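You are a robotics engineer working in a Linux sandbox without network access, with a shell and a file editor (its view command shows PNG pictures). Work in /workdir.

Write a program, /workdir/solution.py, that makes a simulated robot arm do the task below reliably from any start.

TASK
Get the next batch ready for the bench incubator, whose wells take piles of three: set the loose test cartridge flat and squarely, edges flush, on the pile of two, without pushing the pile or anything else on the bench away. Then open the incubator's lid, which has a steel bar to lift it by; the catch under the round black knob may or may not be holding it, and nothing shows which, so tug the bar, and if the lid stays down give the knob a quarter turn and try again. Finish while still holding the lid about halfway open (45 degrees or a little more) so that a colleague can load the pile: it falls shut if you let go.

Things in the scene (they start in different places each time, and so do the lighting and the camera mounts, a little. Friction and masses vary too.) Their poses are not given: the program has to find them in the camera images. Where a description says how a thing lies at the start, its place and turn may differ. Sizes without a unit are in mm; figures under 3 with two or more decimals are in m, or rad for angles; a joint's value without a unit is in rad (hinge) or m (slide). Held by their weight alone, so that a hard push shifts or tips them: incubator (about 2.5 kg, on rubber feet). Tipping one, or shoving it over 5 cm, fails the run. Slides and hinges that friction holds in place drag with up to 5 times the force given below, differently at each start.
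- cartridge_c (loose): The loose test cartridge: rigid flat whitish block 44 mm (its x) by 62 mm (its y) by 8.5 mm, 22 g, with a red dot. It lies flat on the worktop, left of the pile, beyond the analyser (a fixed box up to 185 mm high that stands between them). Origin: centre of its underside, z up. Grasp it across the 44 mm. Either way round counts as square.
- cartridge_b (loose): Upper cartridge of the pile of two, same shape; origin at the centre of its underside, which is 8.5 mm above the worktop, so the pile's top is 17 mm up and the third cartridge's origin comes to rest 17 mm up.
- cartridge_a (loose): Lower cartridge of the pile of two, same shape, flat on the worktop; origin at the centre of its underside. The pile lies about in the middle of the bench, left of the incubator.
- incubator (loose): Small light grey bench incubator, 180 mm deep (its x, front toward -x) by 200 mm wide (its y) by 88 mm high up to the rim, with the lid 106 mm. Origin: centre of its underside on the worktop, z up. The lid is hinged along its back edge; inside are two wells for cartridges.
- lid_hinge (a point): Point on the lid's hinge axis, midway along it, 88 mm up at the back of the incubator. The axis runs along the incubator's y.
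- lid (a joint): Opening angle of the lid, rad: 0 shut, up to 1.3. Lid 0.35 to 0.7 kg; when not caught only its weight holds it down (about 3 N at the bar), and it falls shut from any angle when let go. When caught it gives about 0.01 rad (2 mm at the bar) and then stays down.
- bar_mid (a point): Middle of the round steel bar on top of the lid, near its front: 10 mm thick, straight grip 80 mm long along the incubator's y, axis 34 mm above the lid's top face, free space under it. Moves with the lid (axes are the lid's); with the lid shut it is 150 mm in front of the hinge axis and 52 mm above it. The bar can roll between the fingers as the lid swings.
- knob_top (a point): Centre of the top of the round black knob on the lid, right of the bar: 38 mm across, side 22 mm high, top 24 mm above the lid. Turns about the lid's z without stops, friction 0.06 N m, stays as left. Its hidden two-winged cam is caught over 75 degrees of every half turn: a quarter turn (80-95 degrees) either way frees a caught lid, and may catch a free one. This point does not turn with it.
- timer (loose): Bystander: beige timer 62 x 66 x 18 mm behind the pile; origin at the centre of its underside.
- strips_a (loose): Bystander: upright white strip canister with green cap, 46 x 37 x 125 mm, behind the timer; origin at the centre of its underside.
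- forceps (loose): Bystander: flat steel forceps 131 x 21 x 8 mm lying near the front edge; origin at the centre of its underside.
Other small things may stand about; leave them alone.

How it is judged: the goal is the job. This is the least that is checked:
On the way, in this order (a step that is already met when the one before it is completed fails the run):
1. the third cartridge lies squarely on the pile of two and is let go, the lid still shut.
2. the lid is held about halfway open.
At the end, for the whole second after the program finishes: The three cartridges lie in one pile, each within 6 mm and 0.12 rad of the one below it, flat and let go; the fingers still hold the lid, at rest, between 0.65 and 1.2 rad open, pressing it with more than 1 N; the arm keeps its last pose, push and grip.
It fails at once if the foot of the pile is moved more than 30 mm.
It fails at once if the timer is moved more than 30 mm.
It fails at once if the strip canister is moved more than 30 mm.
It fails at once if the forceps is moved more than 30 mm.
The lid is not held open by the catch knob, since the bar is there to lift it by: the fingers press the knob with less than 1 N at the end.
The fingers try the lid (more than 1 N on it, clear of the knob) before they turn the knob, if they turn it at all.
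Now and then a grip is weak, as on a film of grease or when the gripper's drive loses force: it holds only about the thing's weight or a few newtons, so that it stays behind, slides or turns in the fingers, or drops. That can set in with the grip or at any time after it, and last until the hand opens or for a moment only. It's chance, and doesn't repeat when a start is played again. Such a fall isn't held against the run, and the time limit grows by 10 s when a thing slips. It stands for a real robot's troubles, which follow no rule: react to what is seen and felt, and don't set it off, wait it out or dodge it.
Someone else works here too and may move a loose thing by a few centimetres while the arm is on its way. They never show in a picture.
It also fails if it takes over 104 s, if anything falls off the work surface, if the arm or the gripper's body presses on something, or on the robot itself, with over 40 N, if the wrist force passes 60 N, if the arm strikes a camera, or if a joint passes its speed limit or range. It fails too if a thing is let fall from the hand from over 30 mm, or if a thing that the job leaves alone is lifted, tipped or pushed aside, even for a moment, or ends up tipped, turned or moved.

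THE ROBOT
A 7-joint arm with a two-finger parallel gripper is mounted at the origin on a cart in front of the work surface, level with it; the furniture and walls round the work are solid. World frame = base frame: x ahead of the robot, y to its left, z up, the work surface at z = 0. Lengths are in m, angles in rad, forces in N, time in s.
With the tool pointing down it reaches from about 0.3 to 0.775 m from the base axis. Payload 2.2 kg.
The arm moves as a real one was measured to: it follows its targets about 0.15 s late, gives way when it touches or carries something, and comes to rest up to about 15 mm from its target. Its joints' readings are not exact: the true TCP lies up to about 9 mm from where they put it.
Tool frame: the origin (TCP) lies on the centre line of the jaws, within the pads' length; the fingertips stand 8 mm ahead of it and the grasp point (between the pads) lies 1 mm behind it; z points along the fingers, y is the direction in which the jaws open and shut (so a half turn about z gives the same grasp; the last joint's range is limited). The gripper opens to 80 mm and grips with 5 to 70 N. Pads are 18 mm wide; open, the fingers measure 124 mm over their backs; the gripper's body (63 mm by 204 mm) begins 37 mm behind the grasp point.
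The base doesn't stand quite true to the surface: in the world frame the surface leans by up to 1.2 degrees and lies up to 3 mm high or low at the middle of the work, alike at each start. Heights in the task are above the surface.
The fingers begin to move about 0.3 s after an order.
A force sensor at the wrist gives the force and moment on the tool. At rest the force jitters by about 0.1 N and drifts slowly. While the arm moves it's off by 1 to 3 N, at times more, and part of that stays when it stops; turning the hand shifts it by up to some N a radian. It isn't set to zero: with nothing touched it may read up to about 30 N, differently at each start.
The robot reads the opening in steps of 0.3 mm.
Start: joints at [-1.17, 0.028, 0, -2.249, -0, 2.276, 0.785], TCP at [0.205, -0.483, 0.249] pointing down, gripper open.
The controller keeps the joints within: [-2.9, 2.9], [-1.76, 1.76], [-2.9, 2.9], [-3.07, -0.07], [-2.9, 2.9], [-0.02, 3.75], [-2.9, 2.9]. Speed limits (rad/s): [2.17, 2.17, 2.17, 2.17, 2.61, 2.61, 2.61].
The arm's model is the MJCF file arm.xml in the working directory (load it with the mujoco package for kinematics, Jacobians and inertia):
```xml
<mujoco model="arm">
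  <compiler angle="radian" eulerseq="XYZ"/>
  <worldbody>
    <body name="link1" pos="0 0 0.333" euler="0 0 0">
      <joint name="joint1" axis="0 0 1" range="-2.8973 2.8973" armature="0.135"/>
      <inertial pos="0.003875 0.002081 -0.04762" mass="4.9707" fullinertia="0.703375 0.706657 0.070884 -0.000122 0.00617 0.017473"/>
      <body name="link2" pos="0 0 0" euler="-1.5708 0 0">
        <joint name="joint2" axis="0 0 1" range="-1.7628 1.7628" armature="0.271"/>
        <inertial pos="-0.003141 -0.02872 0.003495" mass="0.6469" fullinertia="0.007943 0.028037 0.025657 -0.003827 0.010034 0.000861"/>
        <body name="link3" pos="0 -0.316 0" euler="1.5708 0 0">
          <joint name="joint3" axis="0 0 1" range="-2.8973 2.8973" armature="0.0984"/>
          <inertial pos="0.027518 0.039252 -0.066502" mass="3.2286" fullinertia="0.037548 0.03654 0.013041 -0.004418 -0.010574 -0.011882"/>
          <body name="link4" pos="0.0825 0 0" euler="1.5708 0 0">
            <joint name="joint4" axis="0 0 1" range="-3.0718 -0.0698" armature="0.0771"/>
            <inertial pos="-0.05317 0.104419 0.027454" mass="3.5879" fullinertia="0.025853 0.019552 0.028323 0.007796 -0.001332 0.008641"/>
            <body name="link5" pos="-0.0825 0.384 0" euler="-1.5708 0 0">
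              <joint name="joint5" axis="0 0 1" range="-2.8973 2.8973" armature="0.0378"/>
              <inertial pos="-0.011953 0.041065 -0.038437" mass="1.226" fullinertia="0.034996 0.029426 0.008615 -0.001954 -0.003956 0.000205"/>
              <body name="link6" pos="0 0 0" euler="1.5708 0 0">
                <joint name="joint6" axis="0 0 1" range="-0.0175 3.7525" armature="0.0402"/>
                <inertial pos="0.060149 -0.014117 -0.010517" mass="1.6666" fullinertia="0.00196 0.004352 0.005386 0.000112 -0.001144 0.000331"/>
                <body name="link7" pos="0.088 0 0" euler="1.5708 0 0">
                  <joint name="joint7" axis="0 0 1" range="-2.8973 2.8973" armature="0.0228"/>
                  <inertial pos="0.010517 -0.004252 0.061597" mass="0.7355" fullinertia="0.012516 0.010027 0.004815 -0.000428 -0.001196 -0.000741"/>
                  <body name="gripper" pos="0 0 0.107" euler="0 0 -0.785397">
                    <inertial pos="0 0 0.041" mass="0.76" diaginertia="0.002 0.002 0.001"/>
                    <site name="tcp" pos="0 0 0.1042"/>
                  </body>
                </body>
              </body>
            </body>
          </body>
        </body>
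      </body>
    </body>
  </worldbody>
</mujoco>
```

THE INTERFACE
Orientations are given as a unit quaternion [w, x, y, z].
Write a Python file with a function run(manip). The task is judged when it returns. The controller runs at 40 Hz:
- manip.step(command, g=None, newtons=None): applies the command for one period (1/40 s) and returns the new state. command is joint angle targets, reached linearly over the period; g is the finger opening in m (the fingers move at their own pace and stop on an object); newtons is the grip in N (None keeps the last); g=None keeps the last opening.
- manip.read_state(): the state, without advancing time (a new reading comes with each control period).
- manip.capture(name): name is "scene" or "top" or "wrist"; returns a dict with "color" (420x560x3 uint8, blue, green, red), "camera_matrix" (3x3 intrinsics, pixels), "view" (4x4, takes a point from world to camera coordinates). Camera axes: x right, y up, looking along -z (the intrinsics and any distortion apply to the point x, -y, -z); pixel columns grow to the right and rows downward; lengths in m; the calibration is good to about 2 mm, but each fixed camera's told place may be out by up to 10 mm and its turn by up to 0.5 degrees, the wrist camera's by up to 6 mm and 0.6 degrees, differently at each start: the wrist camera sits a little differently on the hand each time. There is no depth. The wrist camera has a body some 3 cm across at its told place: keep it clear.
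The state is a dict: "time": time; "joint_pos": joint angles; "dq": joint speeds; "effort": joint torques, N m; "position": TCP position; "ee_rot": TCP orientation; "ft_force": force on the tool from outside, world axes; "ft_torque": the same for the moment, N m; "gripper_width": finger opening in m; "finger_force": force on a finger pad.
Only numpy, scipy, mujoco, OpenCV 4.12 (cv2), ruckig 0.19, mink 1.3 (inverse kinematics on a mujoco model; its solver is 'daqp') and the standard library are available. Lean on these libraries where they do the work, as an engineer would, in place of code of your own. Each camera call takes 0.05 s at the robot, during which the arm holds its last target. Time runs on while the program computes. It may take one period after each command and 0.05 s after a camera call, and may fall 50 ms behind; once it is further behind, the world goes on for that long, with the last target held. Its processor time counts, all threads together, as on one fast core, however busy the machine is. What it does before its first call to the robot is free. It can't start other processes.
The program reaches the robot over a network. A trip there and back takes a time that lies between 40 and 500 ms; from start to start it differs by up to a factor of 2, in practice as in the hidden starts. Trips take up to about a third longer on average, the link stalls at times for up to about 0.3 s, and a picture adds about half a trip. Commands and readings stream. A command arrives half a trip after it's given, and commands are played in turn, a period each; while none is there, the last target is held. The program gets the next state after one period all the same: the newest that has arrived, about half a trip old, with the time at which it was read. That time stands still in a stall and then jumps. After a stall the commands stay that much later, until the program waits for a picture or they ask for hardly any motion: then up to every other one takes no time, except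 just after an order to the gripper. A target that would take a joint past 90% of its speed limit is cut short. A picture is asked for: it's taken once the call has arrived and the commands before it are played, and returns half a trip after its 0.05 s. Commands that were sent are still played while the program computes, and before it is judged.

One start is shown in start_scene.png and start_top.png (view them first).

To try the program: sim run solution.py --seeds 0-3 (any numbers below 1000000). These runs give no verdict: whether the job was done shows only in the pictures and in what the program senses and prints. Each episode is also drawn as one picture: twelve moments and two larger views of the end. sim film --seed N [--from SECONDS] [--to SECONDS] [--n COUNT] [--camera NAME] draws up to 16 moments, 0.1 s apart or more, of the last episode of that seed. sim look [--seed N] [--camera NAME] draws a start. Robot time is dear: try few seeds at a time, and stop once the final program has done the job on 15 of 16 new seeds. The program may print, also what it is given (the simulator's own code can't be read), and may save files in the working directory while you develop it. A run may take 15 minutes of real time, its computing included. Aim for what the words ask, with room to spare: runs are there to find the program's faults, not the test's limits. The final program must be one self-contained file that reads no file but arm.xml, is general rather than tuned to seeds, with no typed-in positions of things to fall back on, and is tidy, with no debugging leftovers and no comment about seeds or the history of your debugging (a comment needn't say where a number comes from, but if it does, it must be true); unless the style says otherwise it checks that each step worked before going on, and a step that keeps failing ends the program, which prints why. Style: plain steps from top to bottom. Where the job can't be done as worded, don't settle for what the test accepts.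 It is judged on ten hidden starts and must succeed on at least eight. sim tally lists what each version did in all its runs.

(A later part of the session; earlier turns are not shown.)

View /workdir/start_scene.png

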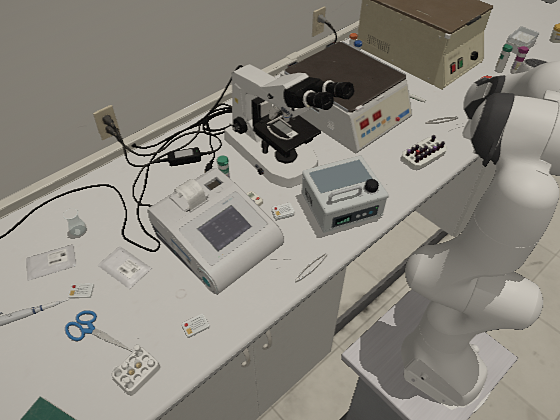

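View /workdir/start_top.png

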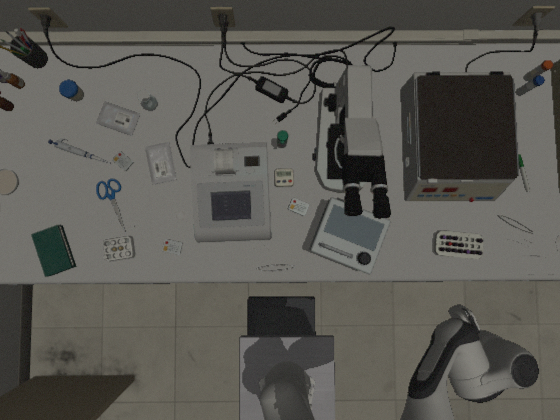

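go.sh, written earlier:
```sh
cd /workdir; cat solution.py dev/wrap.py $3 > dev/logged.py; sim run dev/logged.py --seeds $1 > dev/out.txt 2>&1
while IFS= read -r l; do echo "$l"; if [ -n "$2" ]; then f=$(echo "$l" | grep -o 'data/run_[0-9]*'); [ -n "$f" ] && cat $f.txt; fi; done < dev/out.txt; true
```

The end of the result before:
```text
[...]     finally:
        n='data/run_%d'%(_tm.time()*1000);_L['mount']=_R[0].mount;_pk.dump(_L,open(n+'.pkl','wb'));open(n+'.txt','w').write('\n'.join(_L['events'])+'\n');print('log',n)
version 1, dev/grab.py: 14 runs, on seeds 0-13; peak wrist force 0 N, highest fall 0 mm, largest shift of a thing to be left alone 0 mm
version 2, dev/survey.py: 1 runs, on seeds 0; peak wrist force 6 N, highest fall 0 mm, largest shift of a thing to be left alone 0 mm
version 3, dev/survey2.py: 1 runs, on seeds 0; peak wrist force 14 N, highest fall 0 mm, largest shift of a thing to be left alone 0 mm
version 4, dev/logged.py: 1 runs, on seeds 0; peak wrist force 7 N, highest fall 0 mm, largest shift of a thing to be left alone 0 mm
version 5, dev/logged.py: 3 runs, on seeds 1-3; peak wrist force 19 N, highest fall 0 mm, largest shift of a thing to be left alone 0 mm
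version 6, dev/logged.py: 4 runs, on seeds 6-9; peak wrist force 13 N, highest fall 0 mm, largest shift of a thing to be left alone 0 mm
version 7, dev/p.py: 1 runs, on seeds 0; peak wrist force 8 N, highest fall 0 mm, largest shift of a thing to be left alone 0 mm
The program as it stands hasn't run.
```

```bash
cd /workdir && cat dev/off2.py; ls dev data | head -80; bash dev/go.sh 9,400 v | grep -v "travel\|see_held"
```

```text
import sys;sys.path.insert(0,'dev')
from off1 import *
T=pickle.load(open('data/things.pkl','rb'));T0=dict(pickle.load(open('data/things0.pkl','rb')))
r=Robot(Fake(ds[0]));r.calibrate();w=r.world
def worst(h,g=False):
    w.crowding(h,grasping=g);l=[(round(c.dist*1000),w.model.geom(c.geom[0]).name[4]+w.model.geom(c.geom[0]).name[-1],w.model.geom(c.geom[1]).name[:4]+w.model.geom(c.geom[1]).name[-1]) for c in w.config.data.contact if not(g and set(c.geom)==w.grasp_pair)]
    e=norm(w.tcp_task.compute_error(w.config))
    return (min(l) if l and min(l)[0]<10 else '') if e<.002 else ('IK',round(e,3))
for i,th in T:
    for n in BENCH_SOLIDS: w.put(n,th.get(n,pose([0,0,-5])))
    t=time.process_time();w.things['loose']=th['loose'];pi=w.things['pile']=th['pile'];g=choose_grasp(w);lo=way_round(w,th['loose'],g)[0];v=pi@pile_viewpoint(r,g);b=choose_bar_grasp(r,th['lid']);t=time.process_time()-t
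    o=[worst(lo@g),worst(raised(pi@g,THICKNESS)),worst(raised(pi@g,.033)),worst(v),worst(th['lid']@b,True),worst(th['lid']@pose(KNOB+(0,0,.03),z=100,x=180))]
    w.put('lid',swung(th['lid'],48));o.append(worst(bar_hand(th['lid'],b,48),True))
    print(i,round(heading(g)),'F' if pi[0,0]<0 else '','lean',round(np.degrees(np.arcsin(g[2,0]))),'shift',round(g[:3,3]@pose(z=heading(g))[:3,0]*1000),'view',((v-pi)[:3,3]*1000).round(),'bar',np.degrees(np.arcsin(b[:2,2])).round(),round(t,2),o)
data:
M0.pkl
M1.pkl
he.pkl
he0.pkl
he1.pkl
rows.npy
run_1799220671955.pkl
run_1799220671955.txt
run_1799220972945.pkl
run_1799220972945.txt
run_1799220974329.pkl
run_1799220974329.txt
run_1799220983124.pkl
run_1799220983124.txt
run_1799221194261.pkl
run_1799221194261.txt
run_1799221212084.pkl
run_1799221212084.txt
run_1799221223083.pkl
run_1799221223083.txt
run_1799221267768.pkl
run_1799221267768.txt
start_1799218394371.pkl
start_1799218394525.pkl
start_1799218438099.pkl
start_1799218438279.pkl
start_1799218439991.pkl
start_1799218440003.pkl
start_1799218443695.pkl
start_1799218444028.pkl
start_1799218445798.pkl
start_1799218446263.pkl
start_1799218448511.pkl
start_1799218448529.pkl
start_1799218450224.pkl
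start_1799218450942.pkl
survey.pkl
survey2.pkl
things.pkl
things0.pkl
tops.pkl

dev:
an1.py
an2.py
an3.py
an4.py
an5.py
an6.py
an7.py
an8.py
an9.py
armlib.py
bundle.py
coarse.py
fric.py
go.sh
grab.py
logged.py
meas1.py
meas2.py
meas3.py
meas4.py
meas5.py
meas6.py
meas7.py
off1.py
off2.py
ortho.py
out.txt
p.py
peaks.py
plan.txt
probe.py
show.py
side.py
survey.py
survey2.py
trace.py
seed 9: ran (51.68 s, 0.89 s of it while the program computed)
  peaks (forces smoothed over 0.04 s; joint_speed as a share of its limit): {'wrist_N': 6.31, 'joint_speed': 0.61}; upsets: ['cartridge_c was moved 22 mm at 9.5 s']
  printed:
    the cartridge lies 0.7 mm and 0.2 degrees off the pile
    holding the lid at 48 degrees
    log data/run_1799222522349
  0.2 p0 calibrate  [[-2.4  1.1 -0.9] [ 0. -0.  0.]]
  0.5 p1 survey loose[[546.8 478.1   8.5] [ 0.   0.  26.2]] pile[[450.3  23.1  17. ] [ 0.   0.  23.8]] lid[[ 543.4 -239.1  106. ] [ 0.   0.  -9.7]] 
  0.5 p1 choose_grasp [[ -0.  -15.    4.6] [180. -32.  90.]] 
  4.9 p2 see_cartridges [[442.   13.9  21.6] [-0.   0.  22.8]] 
  4.9 p2 choose_grasp [[ -0.  -15.    4.6] [180. -32.  90.]] 
  6.8 p3 settle  err [ 1.4  0.3 -1.8] [ 1.2 -1.4  2.2] F [-6.4 -2.4 -5.7] w 79.9 ff 0.0 trim [ 0.1 -1.6 -0.2  0.5  0.   0.1  0.1]
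  6.8 p3 see_cartridges [[442.4  13.8  21.3] [-0.   0.  22.8]] 
  7.4 p3 rehearse [[ -0.  -15.    4.6] [180. -32.  90.]] [[ -1.7 -81.6  73. ] [166.7 -17.4  86. ]] [[ 0.3 -0.3 -0.3] [0.  0.  0.1]] 
 10.8 p4 see_cartridges [[524.4 464.5  10.8] [ 0.   0.  25.6]] 
 10.8 p4 choose_grasp [[ -0.  -15.    4.6] [180. -32.  90.]] 
 15.2 p8 settle  err [0.3 0.3 0.7] [ 0.9 -1.   0.2] F [ 0.  -0.2  0.1] w 61.9 ff 0.0 trim [-0.2 -2.3 -0.2  0.8  0.1  0.1  0.1]
 15.2 p8 see_cartridges [[521.5 462.8  11.6] [-0.   0.  25.7]] 
 17.4 p10 settle  err [-0.1  0.2 -0.2] [ 0.2 -0.1  0.4] F [-0.  -0.1 -0.1] w 61.9 ff 0.0 trim [-0.2 -2.2 -0.2  0.5  0.1 -0.1  0.1]
 18.6 p10 touch_down False err [-1.3 -1.   0.5] [-1.1  3.3 -0.2] F [ 0.   0.3 -0.1] w 61.9 ff 0.0
 19.5 p10 jaws 0.0433 err [-0.7 -0.5  0.8] [-0.3  2.2 -0.2] F [ 0.1  0.4 -0.1] w 43.3 ff 20.0
 20.7 p11 see_cartridges [[519.7 463.2  31.5] [ 0.1  0.2 25.5]] 
 20.7 p11 pick_up [[10.7  0.  12.9] [148.    0.1  90.1]] 
 25.0 p12 see_cartridges [[441.8  13.8  22. ] [-0.   0.  22.8]] 
 27.0 p13 see_cartridges [[441.7  13.   55.8] [-0.2 -0.1 22.7]] 
 30.7 p17 settle  err [ 0.3 -0.   0.5] [ 0.2 -0.3 -0.2] F [ 0.   0.1 -0.2] w 43.3 ff 20.0 trim [ 0.1 -1.8 -0.3  0.3  0.  -0.   0.1]
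 30.7 p17 see_cartridges [[442.5  13.6  38.6] [-0.  -0.  22.9]] 
 32.4 p17 touch_down False err [-0.6 -0.2  1.9] [-0.1  0.9  0.5] F [-0.3  0.   0.9] w 43.3 ff 20.0
 33.4 p17 touch_down True err [-0.6 -0.2  4.7] [ 1.1  0.3 -0.7] F [-0.8 -0.4  4. ] w 43.3 ff 20.0
 34.4 p17 jaws 0.0554 err [-0.5 -0.2  0.6] [-0.3  1.1  1.1] F [ 0.2 -0.1  0. ] w 55.4 ff 0.0
 36.9 p18 see_cartridges [[441.3  13.3  30.5] [-0.   0.  22.6]] 
 39.0 p19 see_lid [[ 537.  -248.3  117.2] [-0.8 -0.3 -9.9]] 
 39.0 p19 choose_bar_grasp [[-58.6   9.4  32.3] [157.6 -26.2 100.3]] 
 44.0 p23 settle  err [-0.3  0.4 -0.2] [2.7 0.3 0.8] F [ 0.2  0.7 -0.5] w 36.0 ff 0.0 trim [ 0.1 -1.6  0.1  0.6  0.1 -0.1  0.1]
 44.0 p23 reach_for_bar [[ 530.6 -247.2  117.2] [ 0.   0.  -9.9]] 
 45.0 p23 jaws 0.0093 err [1.1 0.2 0.6] [ 3.3 -2.9 -1.3] F [ 1.9 -0.8  0.9] w 9.3 ff 20.0
 46.9 p23 tug free err [-2.6  0.8 -8.1] [1.8 7.8 1.1] F [-0.6 -0.1 -4.7] w 9.3 ff 20.0
 50.2 p23 lift_lid True err [-5.5  0.6  2.5] [6.4 6.6 3.6] F [-5.2  0.1  3.5] w 9.0 ff 20.0
seed 400: ran (51.95 s, 0.75 s of it while the program computed)
  peaks (forces smoothed over 0.04 s; joint_speed as a share of its limit): {'wrist_N': 13.05, 'joint_speed': 0.63}
  printed:
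    the cartridge lies 0.3 mm and 1.4 degrees off the pile
    holding the lid at 48 degrees
    log data/run_1799222519668
  0.2 p0 calibrate  [[-2.3  2.1  0.8] [ 0.  -0.1  0.2]]
  0.4 p1 survey loose[[450.  426.    8.5] [ 0.   0.  23.8]] pile[[490.6 -14.5  17. ] [ 0.   0.  -6.2]] lid[[ 505.9 -191.3  106. ] [ 0.   0.  -6.3]] 
  0.4 p1 choose_grasp [[0.  8.  2.7] [180. -12.  90.]] 
  4.4 p2 see_cartridges [[490.1 -12.4  22.8] [ 0.  -0.  -7.4]] 
  4.4 p2 choose_grasp [[0.  8.  2.7] [180. -12.  90.]] 
  6.1 p3 settle  err [ 1.   0.2 -1. ] [1.2 1.3 0.8] F [-0.1  5.7  5.2] w 79.9 ff 0.0 trim [ 0.1 -1.6 -0.2  0.5  0.   0.1  0.1]
  6.1 p3 see_cartridges [[489.8 -12.4  24.3] [-0.  -0.  -7.2]] 
  6.7 p3 rehearse [[0.  8.  2.7] [180. -12.  90.]] [[ 25.3 -24.2  80.3] [180.   3.  90.]] [[-0.3 -0.1  1.6] [0.  0.  0.2]] 
  9.7 p4 see_cartridges [[452.6 429.2  10.9] [ 0.   0.  21.2]] 
  9.7 p4 choose_grasp [[0.  8.  2.7] [180. -12.  90.]] 
 13.6 p8 settle  err [0.6 1.2 1. ] [ 1.7 -0.8  1.2] F [-0.6 -0.7 -0.3] w 61.9 ff 0.0 trim [-0.2 -2.3 -0.4  1.   0.1  0.1  0.1]
 13.6 p8 see_cartridges [[450.5 430.   13.1] [-0.  -0.  21.4]] 
 16.2 p11 settle  err [-0.1 -0.   0.5] [ 0.1 -0.9  0.5] F [-0.2  0.3  0.2] w 61.9 ff 0.0 trim [-0.2 -2.  -0.4  0.5  0.1 -0.1  0.1]
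 17.4 p11 touch_down False err [-0.7 -0.5  0.3] [-1.5  3.   0.6] F [ 0.  -0.3  0. ] w 61.9 ff 0.0
 18.3 p11 jaws 0.0436 err [-0.3 -0.2  0.6] [-0.8  2.4  0.5] F [ 0.  -0.6  0.3] w 43.6 ff 20.0
 19.5 p12 see_cartridges [[448.9 430.   33.7] [ 0.   0.2 21.5]] 
 19.5 p12 pick_up [[-7.8 -0.1  1.4] [168.  -0.  90.]] 
 23.6 p13 see_cartridges [[490.3 -12.5  22.5] [ 0.  -0.  -7.3]] 
 25.2 p14 see_cartridges [[486.9 -15.5  56.1] [ 3.3 -7.3 -6.3]] 
 28.9 p18 settle  err [ 0.4 -0.1  0.2] [-0.5 -0.7 -0.2] F [ 0.7  0.4 -0. ] w 43.6 ff 20.0 trim [ 0.1 -1.9 -0.3  0.4  0.   0.   0.1]
 28.9 p18 see_cartridges [[490.4 -12.   40.5] [-0.   0.  -6.8]] 
 31.3 p21 settle  err [0.2 0.1 0.1] [-0.3 -0.3 -0. ] F [-0.2 -0.3 -0.1] w 43.6 ff 20.0 trim [-0.  -1.6 -0.2  0.5  0.1  0.   0.1]
 31.3 p21 see_cartridges [[490.2 -12.5  40.7] [-0.   0.  -7.2]] 
 32.9 p21 touch_down True err [0.6 0.  3.1] [ 1.3 -1.4 -1.8] F [-0.4  0.3  2.7] w 43.6 ff 20.0
 33.8 p21 jaws 0.0557 err [0.4 0.  0.2] [ 0.5  0.4 -1.8] F [0.4 0.8 0.1] w 55.7 ff 0.0
 36.0 p22 see_cartridges [[490.2 -12.2  31.6] [ 0.  -0.  -8.8]] 
 38.5 p23 see_lid [[ 505.2 -191.9  116.3] [-1.2 -0.5 -6.2]] 
 38.5 p23 choose_bar_grasp [[-59.2  52.3  32.4] [180.  38.  90.]] 
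 44.1 p28 settle  err [-0.3  0.7  0.7] [ 0.1 -0.7  2.5] F [ 0.3 -0.6 -1. ] w 36.0 ff 0.0 trim [ 0.1 -1.5  0.1  0.5 -0.1 -0.2 -0. ]
 44.1 p28 reach_for_bar [[ 508.7 -192.2  116.3] [ 0.   0.  -6.2]] 
 45.2 p28 jaws 0.0093 err [-2.3  1.1  0.8] [-0.1  0.4  5.8] F [ 2.4 -2.9 -5.7] w 9.3 ff 20.0
 47.2 p28 tug free err [-6.3  1.3 -8.8] [ 6.3 12.8 -1.4] F [-3.2  0.8 -4.5] w 9.3 ff 20.0
 50.5 p28 lift_lid True err [-7.5 -0.3  4.1] [-6.  15.  -7.4] F [-5.9  0.5  4.4] w 9.3 ff 19.9
seed 9 drawn, picture: /workdir/pics/film_27_9.png
seed 400 drawn, picture: /workdir/pics/film_27_400.png
2 run
```

```bash
cd /workdir && grep "see_held" data/run_1799222519668.txt; cat dev/show.py; python3 dev/show.py 1799222519668 12 13 14 18 21 22
```

View /workdir/a.png

```text
 19.5 p12 see_held [[-7.8 -0.1  1.4] [168.  -0.  90.]] 
 25.2 p14 see_held [[-9.1  0.3  3. ] [171.5   7.5  87.7]] 
 28.9 p18 see_held [[-8.5  0.4  3.5] [171.4   7.4  87.3]] 
 31.3 p21 see_held [[-8.5  0.4  3.5] [171.4   7.4  87.3]] 
import sys,pickle,glob,cv2,numpy as np
f=sorted(glob.glob('data/run_*.pkl'))[int(sys.argv[1])] if len(sys.argv[1])<5 else 'data/run_%s.pkl'%sys.argv[1]
L=pickle.load(open(f,'rb'));im=[cv2.convertScaleAbs(L['pics'][int(i)][0],alpha=1.4) for i in sys.argv[2:]]
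im+=[im[0]*0]*(-len(im)%3);cv2.imwrite('a.png',np.vstack([np.hstack(im[i:i+3]) for i in range(0,len(im),3)]))
```

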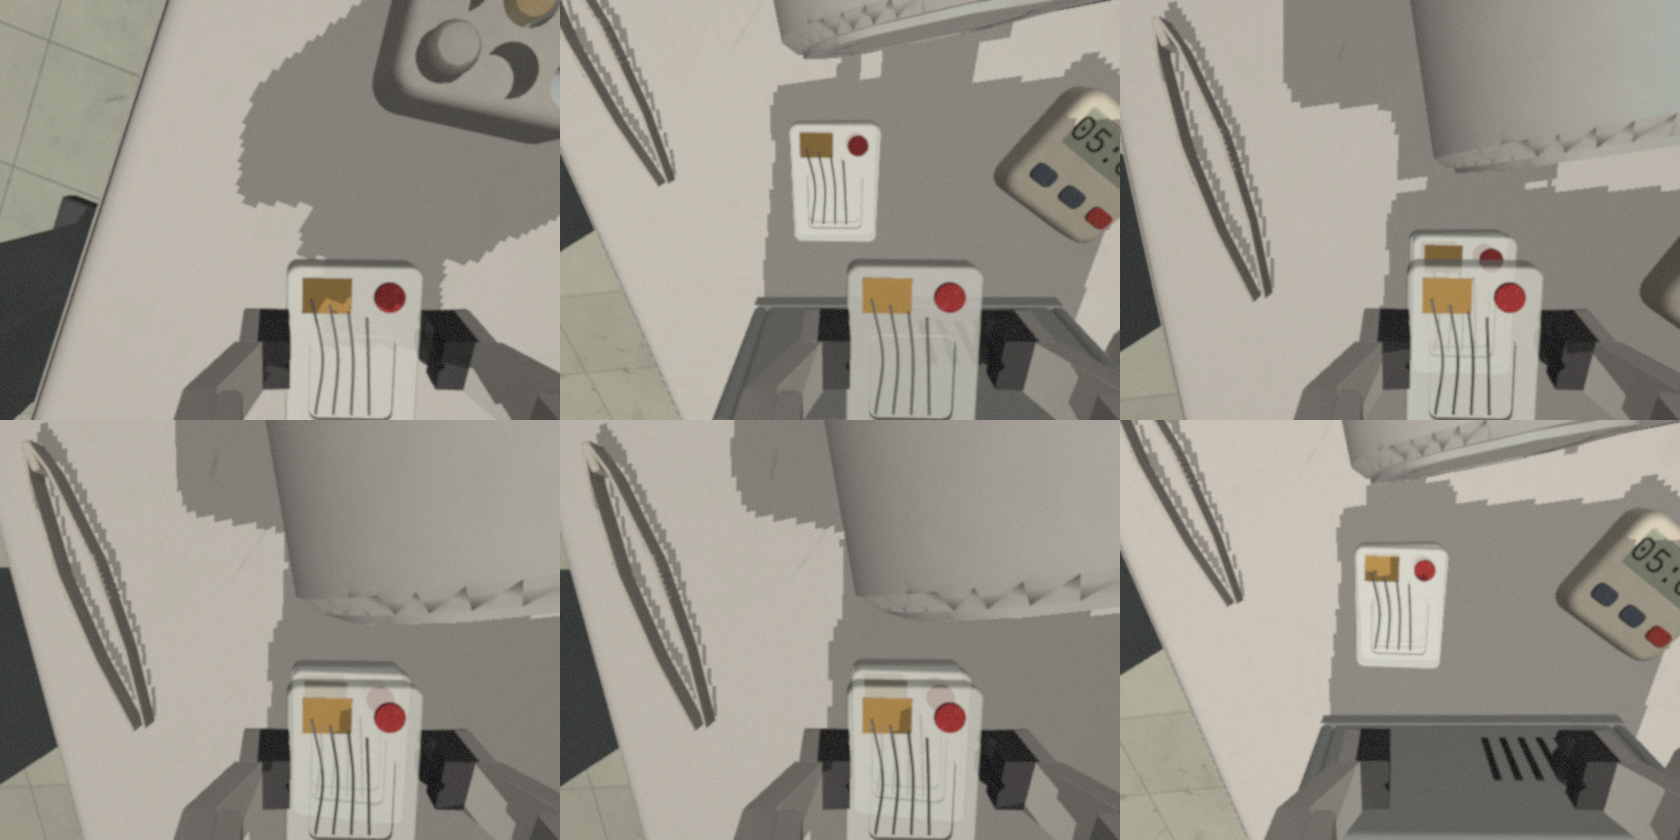

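```bash
cd /workdir && cat dev/off1.py; cat > dev/off3.py <<'E'
import sys;sys.path.insert(0,'dev')
from off1 import *
T=pickle.load(open('data/things.pkl','rb'))
r=Robot(Fake(ds[0]));r.calibrate();w=r.world
def worst(h,g=False):
    w.crowding(h,grasping=g);l=[(round(c.dist*1000),w.model.geom(c.geom[0]).name[4]+w.model.geom(c.geom[0]).name[-1],w.model.geom(c.geom[1]).name[:4]+w.model.geom(c.geom[1]).name[-1]) for c in w.config.data.contact]
    e=norm(w.tcp_task.compute_error(w.config))
    return (min(l) if l else (25,)) if e<.002 else (-99,'IK',round(e,3))
def G(turn,lean,shift):
    lc = 8 * np.cos(np.radians(lean)) + 9 * abs(np.sin(np.radians(lean)))
    return pose(z=turn) @ pose([shift * MM, 0, (1.5 + lc) * MM - THICKNESS], x=180, y=lean)
for i,th in T:
    for n in BENCH_SOLIDS: w.put(n,th.get(n,pose([0,0,-5])))
    w.things['loose']=th['loose'];pi=w.things['pile']=th['pile'];g=choose_grasp(w);lo=way_round(w,th['loose'],g)[0]
    cur=[worst(lo@g),worst(raised(pi@g,THICKNESS)),worst(raised(pi@g,.033))]
    if span(g)<.05 and min(cur)[0]>4: continue
    res=[]
    for leans,shifts in (((0,12,-12,22,-22,32),(0,8,-8,15,-15)),((0,12,-12,22,-22,32,-32,42,-42,50,-50),(0,8,-8,15,-15,20,-20))):
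        best=None
        for t,l,s in product((90,270),leans,shifts):
            h=G(t,l,s);o=[max(worst(th['loose']@h),worst(th['loose']@pose(z=180)@h)),worst(raised(pi@h,THICKNESS)),worst(raised(pi@h,.033))]
            if best is None or min(o)[0]>best[0][0]: best=(min(o),o.index(min(o)),(t,l,s))
        res.append(best)
    print(i,(pi[:2,3]*1000).round(),round(heading(pi)),'span',round(span(g)*1000),min(cur),'|',*res)
E
python3 dev/off3.py
```

```text
import sys,pickle,glob,time;sys.path.insert(0,'.')
from solution import *
np.set_printoptions(precision=3,suppress=True,linewidth=200)
ds=[pickle.load(open(f,'rb')) for f in sorted(glob.glob('data/start*'))]
class Fake:
    def __init__(s,d): s.d=d
    def read_state(s): return s.d['state']
    def capture(s,n): return s.d[n]
if __name__=='__main__':
  for d in ds:
    r=Robot(Fake(d));t=time.process_time()
    try: r.calibrate();g=gap(r.told_mount,r.mount);print(g[0]*1000,np.degrees(g[1]),time.process_time()-t)
    except Failed as e: print(e)
  out=[]
  for i,p in enumerate(pickle.load(open('data/tops.pkl','rb'))):
    t=time.process_time()
    try: th=survey(Picture(p['color'],p['camera_matrix'],p['view'],None))
    except Failed as e: print(i,e);continue
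    out.append((i,th));print(i,*[(k[:4],*v[:2,3].round(3).tolist(),round(heading(v))) for k,v in th.items() if k!='incubator'],round(time.process_time()-t,2))
  pickle.dump(out,open('data/things.pkl','wb'))
17 [ 649. -119.] -12 span 62 (-99, 'IK', np.float64(0.004)) | ((-13, 'p2', 'micr5'), 1, (90, -22, 15)) ((-10, 'p2', 'micr5'), 1, (90, -22, 20))
21 [ 472. -105.] 24 span 44 (-99, 'IK', np.float64(0.004)) | ((25,), 0, (90, 22, -15)) ((25,), 0, (90, 22, -15))
36 [607. -41.] -10 span 44 (-5, 'p0', 'cani0') | ((-5, 'p0', 'cani0'), 1, (90, 0, -15)) ((0, 'p0', 'cani0'), 1, (90, 0, -20))
38 [413. 109.] 10 span 62 (-99, 'IK', np.float64(0.003)) | ((-28, 'p0', 'anal0'), 1, (270, 32, -15)) ((-23, 'p0', 'anal0'), 1, (90, 50, -20))
48 [419. 114.] 36 span 62 (7, 'p0', 'anal0') | ((-14, 'p0', 'anal0'), 1, (270, 22, -15)) ((-6, 'p0', 'anal0'), 1, (90, -32, 20))
50 [ 617. -116.] -8 span 62 (25,) | ((7, 'p0', 'micr5'), 1, (270, 32, -15)) ((9, 'p0', 'micr5'), 1, (90, -32, 20))
55 [467. -70.] -26 span 44 (-99, 'IK', np.float64(0.002)) | ((24, 'p1', 'anal0'), 0, (270, 32, -15)) ((25,), 0, (270, 32, -20))
58 [433.  30.] 28 span 62 (23, 'p0', 'anal0') | ((-33, 'p0', 'anal0'), 0, (270, -12, 15)) ((-25, 'p0', 'anal0'), 0, (90, 50, -20))
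62 [453.  57.] -14 span 44 (-99, 'IK', np.float64(0.005)) | ((25,), 0, (90, 32, -15)) ((25,), 0, (90, 32, -15))
68 [656. -81.] 26 span 44 (-20, 'p0', 'cani0') | ((-13, 'p0', 'cani0'), 1, (90, 0, 8)) ((-13, 'p0', 'cani0'), 1, (90, 0, 8))
74 [444.  95.] 22 span 62 (-99, 'IK', np.float64(0.003)) | ((-38, 'p0', 'anal0'), 1, (90, -12, 15)) ((-37, 'p0', 'anal0'), 1, (90, -12, 20))
87 [ 412. -108.] -34 span 62 (21, 'p0', 'lid00') | ((-19, 'p0', 'lid00'), 2, (270, 32, -15)) ((-2, 'p0', 'lid00'), 2, (90, -50, 20))
93 [454.  86.] 16 span 62 (2, 'p0', 'anal0') | ((-33, 'p0', 'anal0'), 1, (90, 32, -15)) ((-17, 'p0', 'anal0'), 1, (90, 50, -20))
94 [447.  74.] 18 span 62 (21, 'p0', 'anal0') | ((-23, 'p0', 'anal0'), 1, (90, 32, -15)) ((-6, 'p0', 'anal0'), 1, (90, 50, -20))
100 [ 569. -153.] -10 span 44 (-4, '60', 'micr1') | ((4, '60', 'micr1'), 2, (90, 22, 15)) ((5, 'p0', 'micr4'), 2, (90, -22, -20))
103 [433.  27.] -2 span 62 (25,) | ((-11, 'p0', 'anal0'), 0, (270, -22, 15)) ((-11, 'p0', 'anal0'), 0, (270, -22, 15))
105 [425.  83.] -14 span 44 (-99, 'IK', np.float64(0.003)) | ((10, 'p0', 'anal0'), 1, (90, 32, -15)) ((15, 'p0', 'anal0'), 1, (90, 32, -20))
109 [639. -14.] 10 span 62 (-16, 'p0', 'anal0') | ((-16, '70', 'anal0'), 1, (270, 22, -15)) ((-16, 'p0', 'cani0'), 1, (270, 12, -20))
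115 [464.  68.] 16 span 62 (9, 'p0', 'anal0') | ((-11, 'p0', 'anal0'), 1, (90, 32, -15)) ((3, 'p2', 'anal0'), 1, (90, 50, -20))
120 [633. -90.] 10 span 62 (-99, 'IK', np.float64(0.003)) | ((-19, 'p0', 'incu0'), 1, (90, -12, 8)) ((-17, 'p0', 'lid00'), 1, (90, 0, 20))
121 [ 574. -151.] 2 span 44 (2, 'p0', 'micr4') | ((3, 'p0', 'micr4'), 2, (90, -12, 15)) ((3, 'p0', 'micr4'), 2, (90, -12, 15))
123 [440. 116.] 16 span 62 (16, 'p0', 'anal0') | ((-38, 'p0', 'anal0'), 1, (90, 0, 15)) ((-38, 'p0', 'anal0'), 1, (90, 0, 15))
131 [658. -60.] 14 span 44 (-7, 'p0', 'cani0') | ((1, 'p0', 'cani0'), 1, (90, 0, -8)) ((1, 'p0', 'cani0'), 1, (90, 0, -8))
132 [448.  83.] 14 span 62 (19, 'p0', 'anal0') | ((-23, 'p0', 'anal0'), 1, (90, 32, -15)) ((-11, 'p0', 'anal0'), 1, (270, -42, 20))
134 [621. -12.] 6 span 44 (-14, 'p1', 'cani0') | ((1, 'p0', 'cani0'), 1, (90, 0, -15)) ((1, 'p0', 'cani0'), 1, (90, 0, -15))
136 [646.  -9.] 6 span 44 (1, 'p1', 'cani0') | ((2, 'p1', 'cani0'), 1, (270, 0, -8)) ((2, 'p1', 'cani0'), 1, (270, 0, -8))
138 [621. -39.] 16 span 44 (3, 'p0', 'anal0') | ((4, '70', 'anal0'), 1, (270, 22, -15)) ((6, 'p0', 'anal0'), 0, (270, 12, -20))
142 [594. -75.] -8 span 44 (2, 'p0', 'anal0') | ((15, '70', 'anal0'), 1, (270, 32, -15)) ((15, '70', 'anal0'), 1, (270, 32, -15))
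153 [555.  -9.] -12 span 44 (-99, 'IK', np.float64(0.002)) | ((25,), 0, (90, 32, -15)) ((25,), 0, (90, 32, -15))
160 [529. -25.] -22 span 44 (-9, 'p0', 'anal0') | ((-2, 'p0', 'anal0'), 0, (90, 22, -15)) ((3, 'p0', 'anal0'), 0, (90, 22, -20))
163 [ 597. -131.] -20 span 44 (-23, 'p0', 'micr4') | ((-10, 'p0', 'micr4'), 2, (90, 12, -8)) ((-3, 'p0', 'micr4'), 2, (90, -42, 15))
164 [606. -25.] -2 span 44 (-2, 'p0', 'cani0') | ((-2, 'p0', 'cani0'), 1, (90, 0, -15)) ((3, 'p0', 'cani0'), 1, (90, 0, -20))
170 [529. -54.] -6 span 62 (22, 'p0', 'anal0') | ((-23, 'p0', 'anal0'), 0, (90, 0, 8)) ((-10, 'p0', 'anal0'), 0, (90, 50, -20))
173 [504. -12.] -10 span 44 (-99, 'IK', np.float64(0.003)) | ((25,), 0, (90, 22, 0)) ((25,), 0, (90, 12, -20))
174 [ 633. -110.] -18 span 44 (-5, 'p0', 'micr4') | ((3, 'p1', 'micr4'), 1, (270, 32, -15)) ((7, 'p0', 'micr5'), 1, (90, -32, 20))
176 [553. -37.] 20 span 44 (-14, 'p0', 'anal0') | ((1, 'p0', 'anal0'), 0, (270, 22, -15)) ((3, 'p0', 'anal0'), 1, (270, 22, -20))
178 [453.  75.] -20 span 44 (-99, 'IK', np.float64(0.003)) | ((-12, 'p0', 'anal0'), 1, (90, 0, -15)) ((-7, 'p0', 'anal0'), 1, (90, 0, -20))
186 [430.  52.] 0 span 44 (-99, 'IK', np.float64(0.004)) | ((23, '60', 'lid22'), 1, (90, 32, -15)) ((23, '60', 'lid22'), 1, (90, 32, -15))
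188 [522. -41.] -22 span 44 (0, 'p1', 'anal0') | ((16, '70', 'anal0'), 1, (270, 32, 8)) ((16, '70', 'anal0'), 1, (270, 32, 8))
189 [658. -32.] 10 span 44 (-8, 'p0', 'cani0') | ((-7, 'p0', 'cani0'), 1, (270, 22, -8)) ((-3, 'p0', 'cani0'), 1, (270, 12, -20))
```

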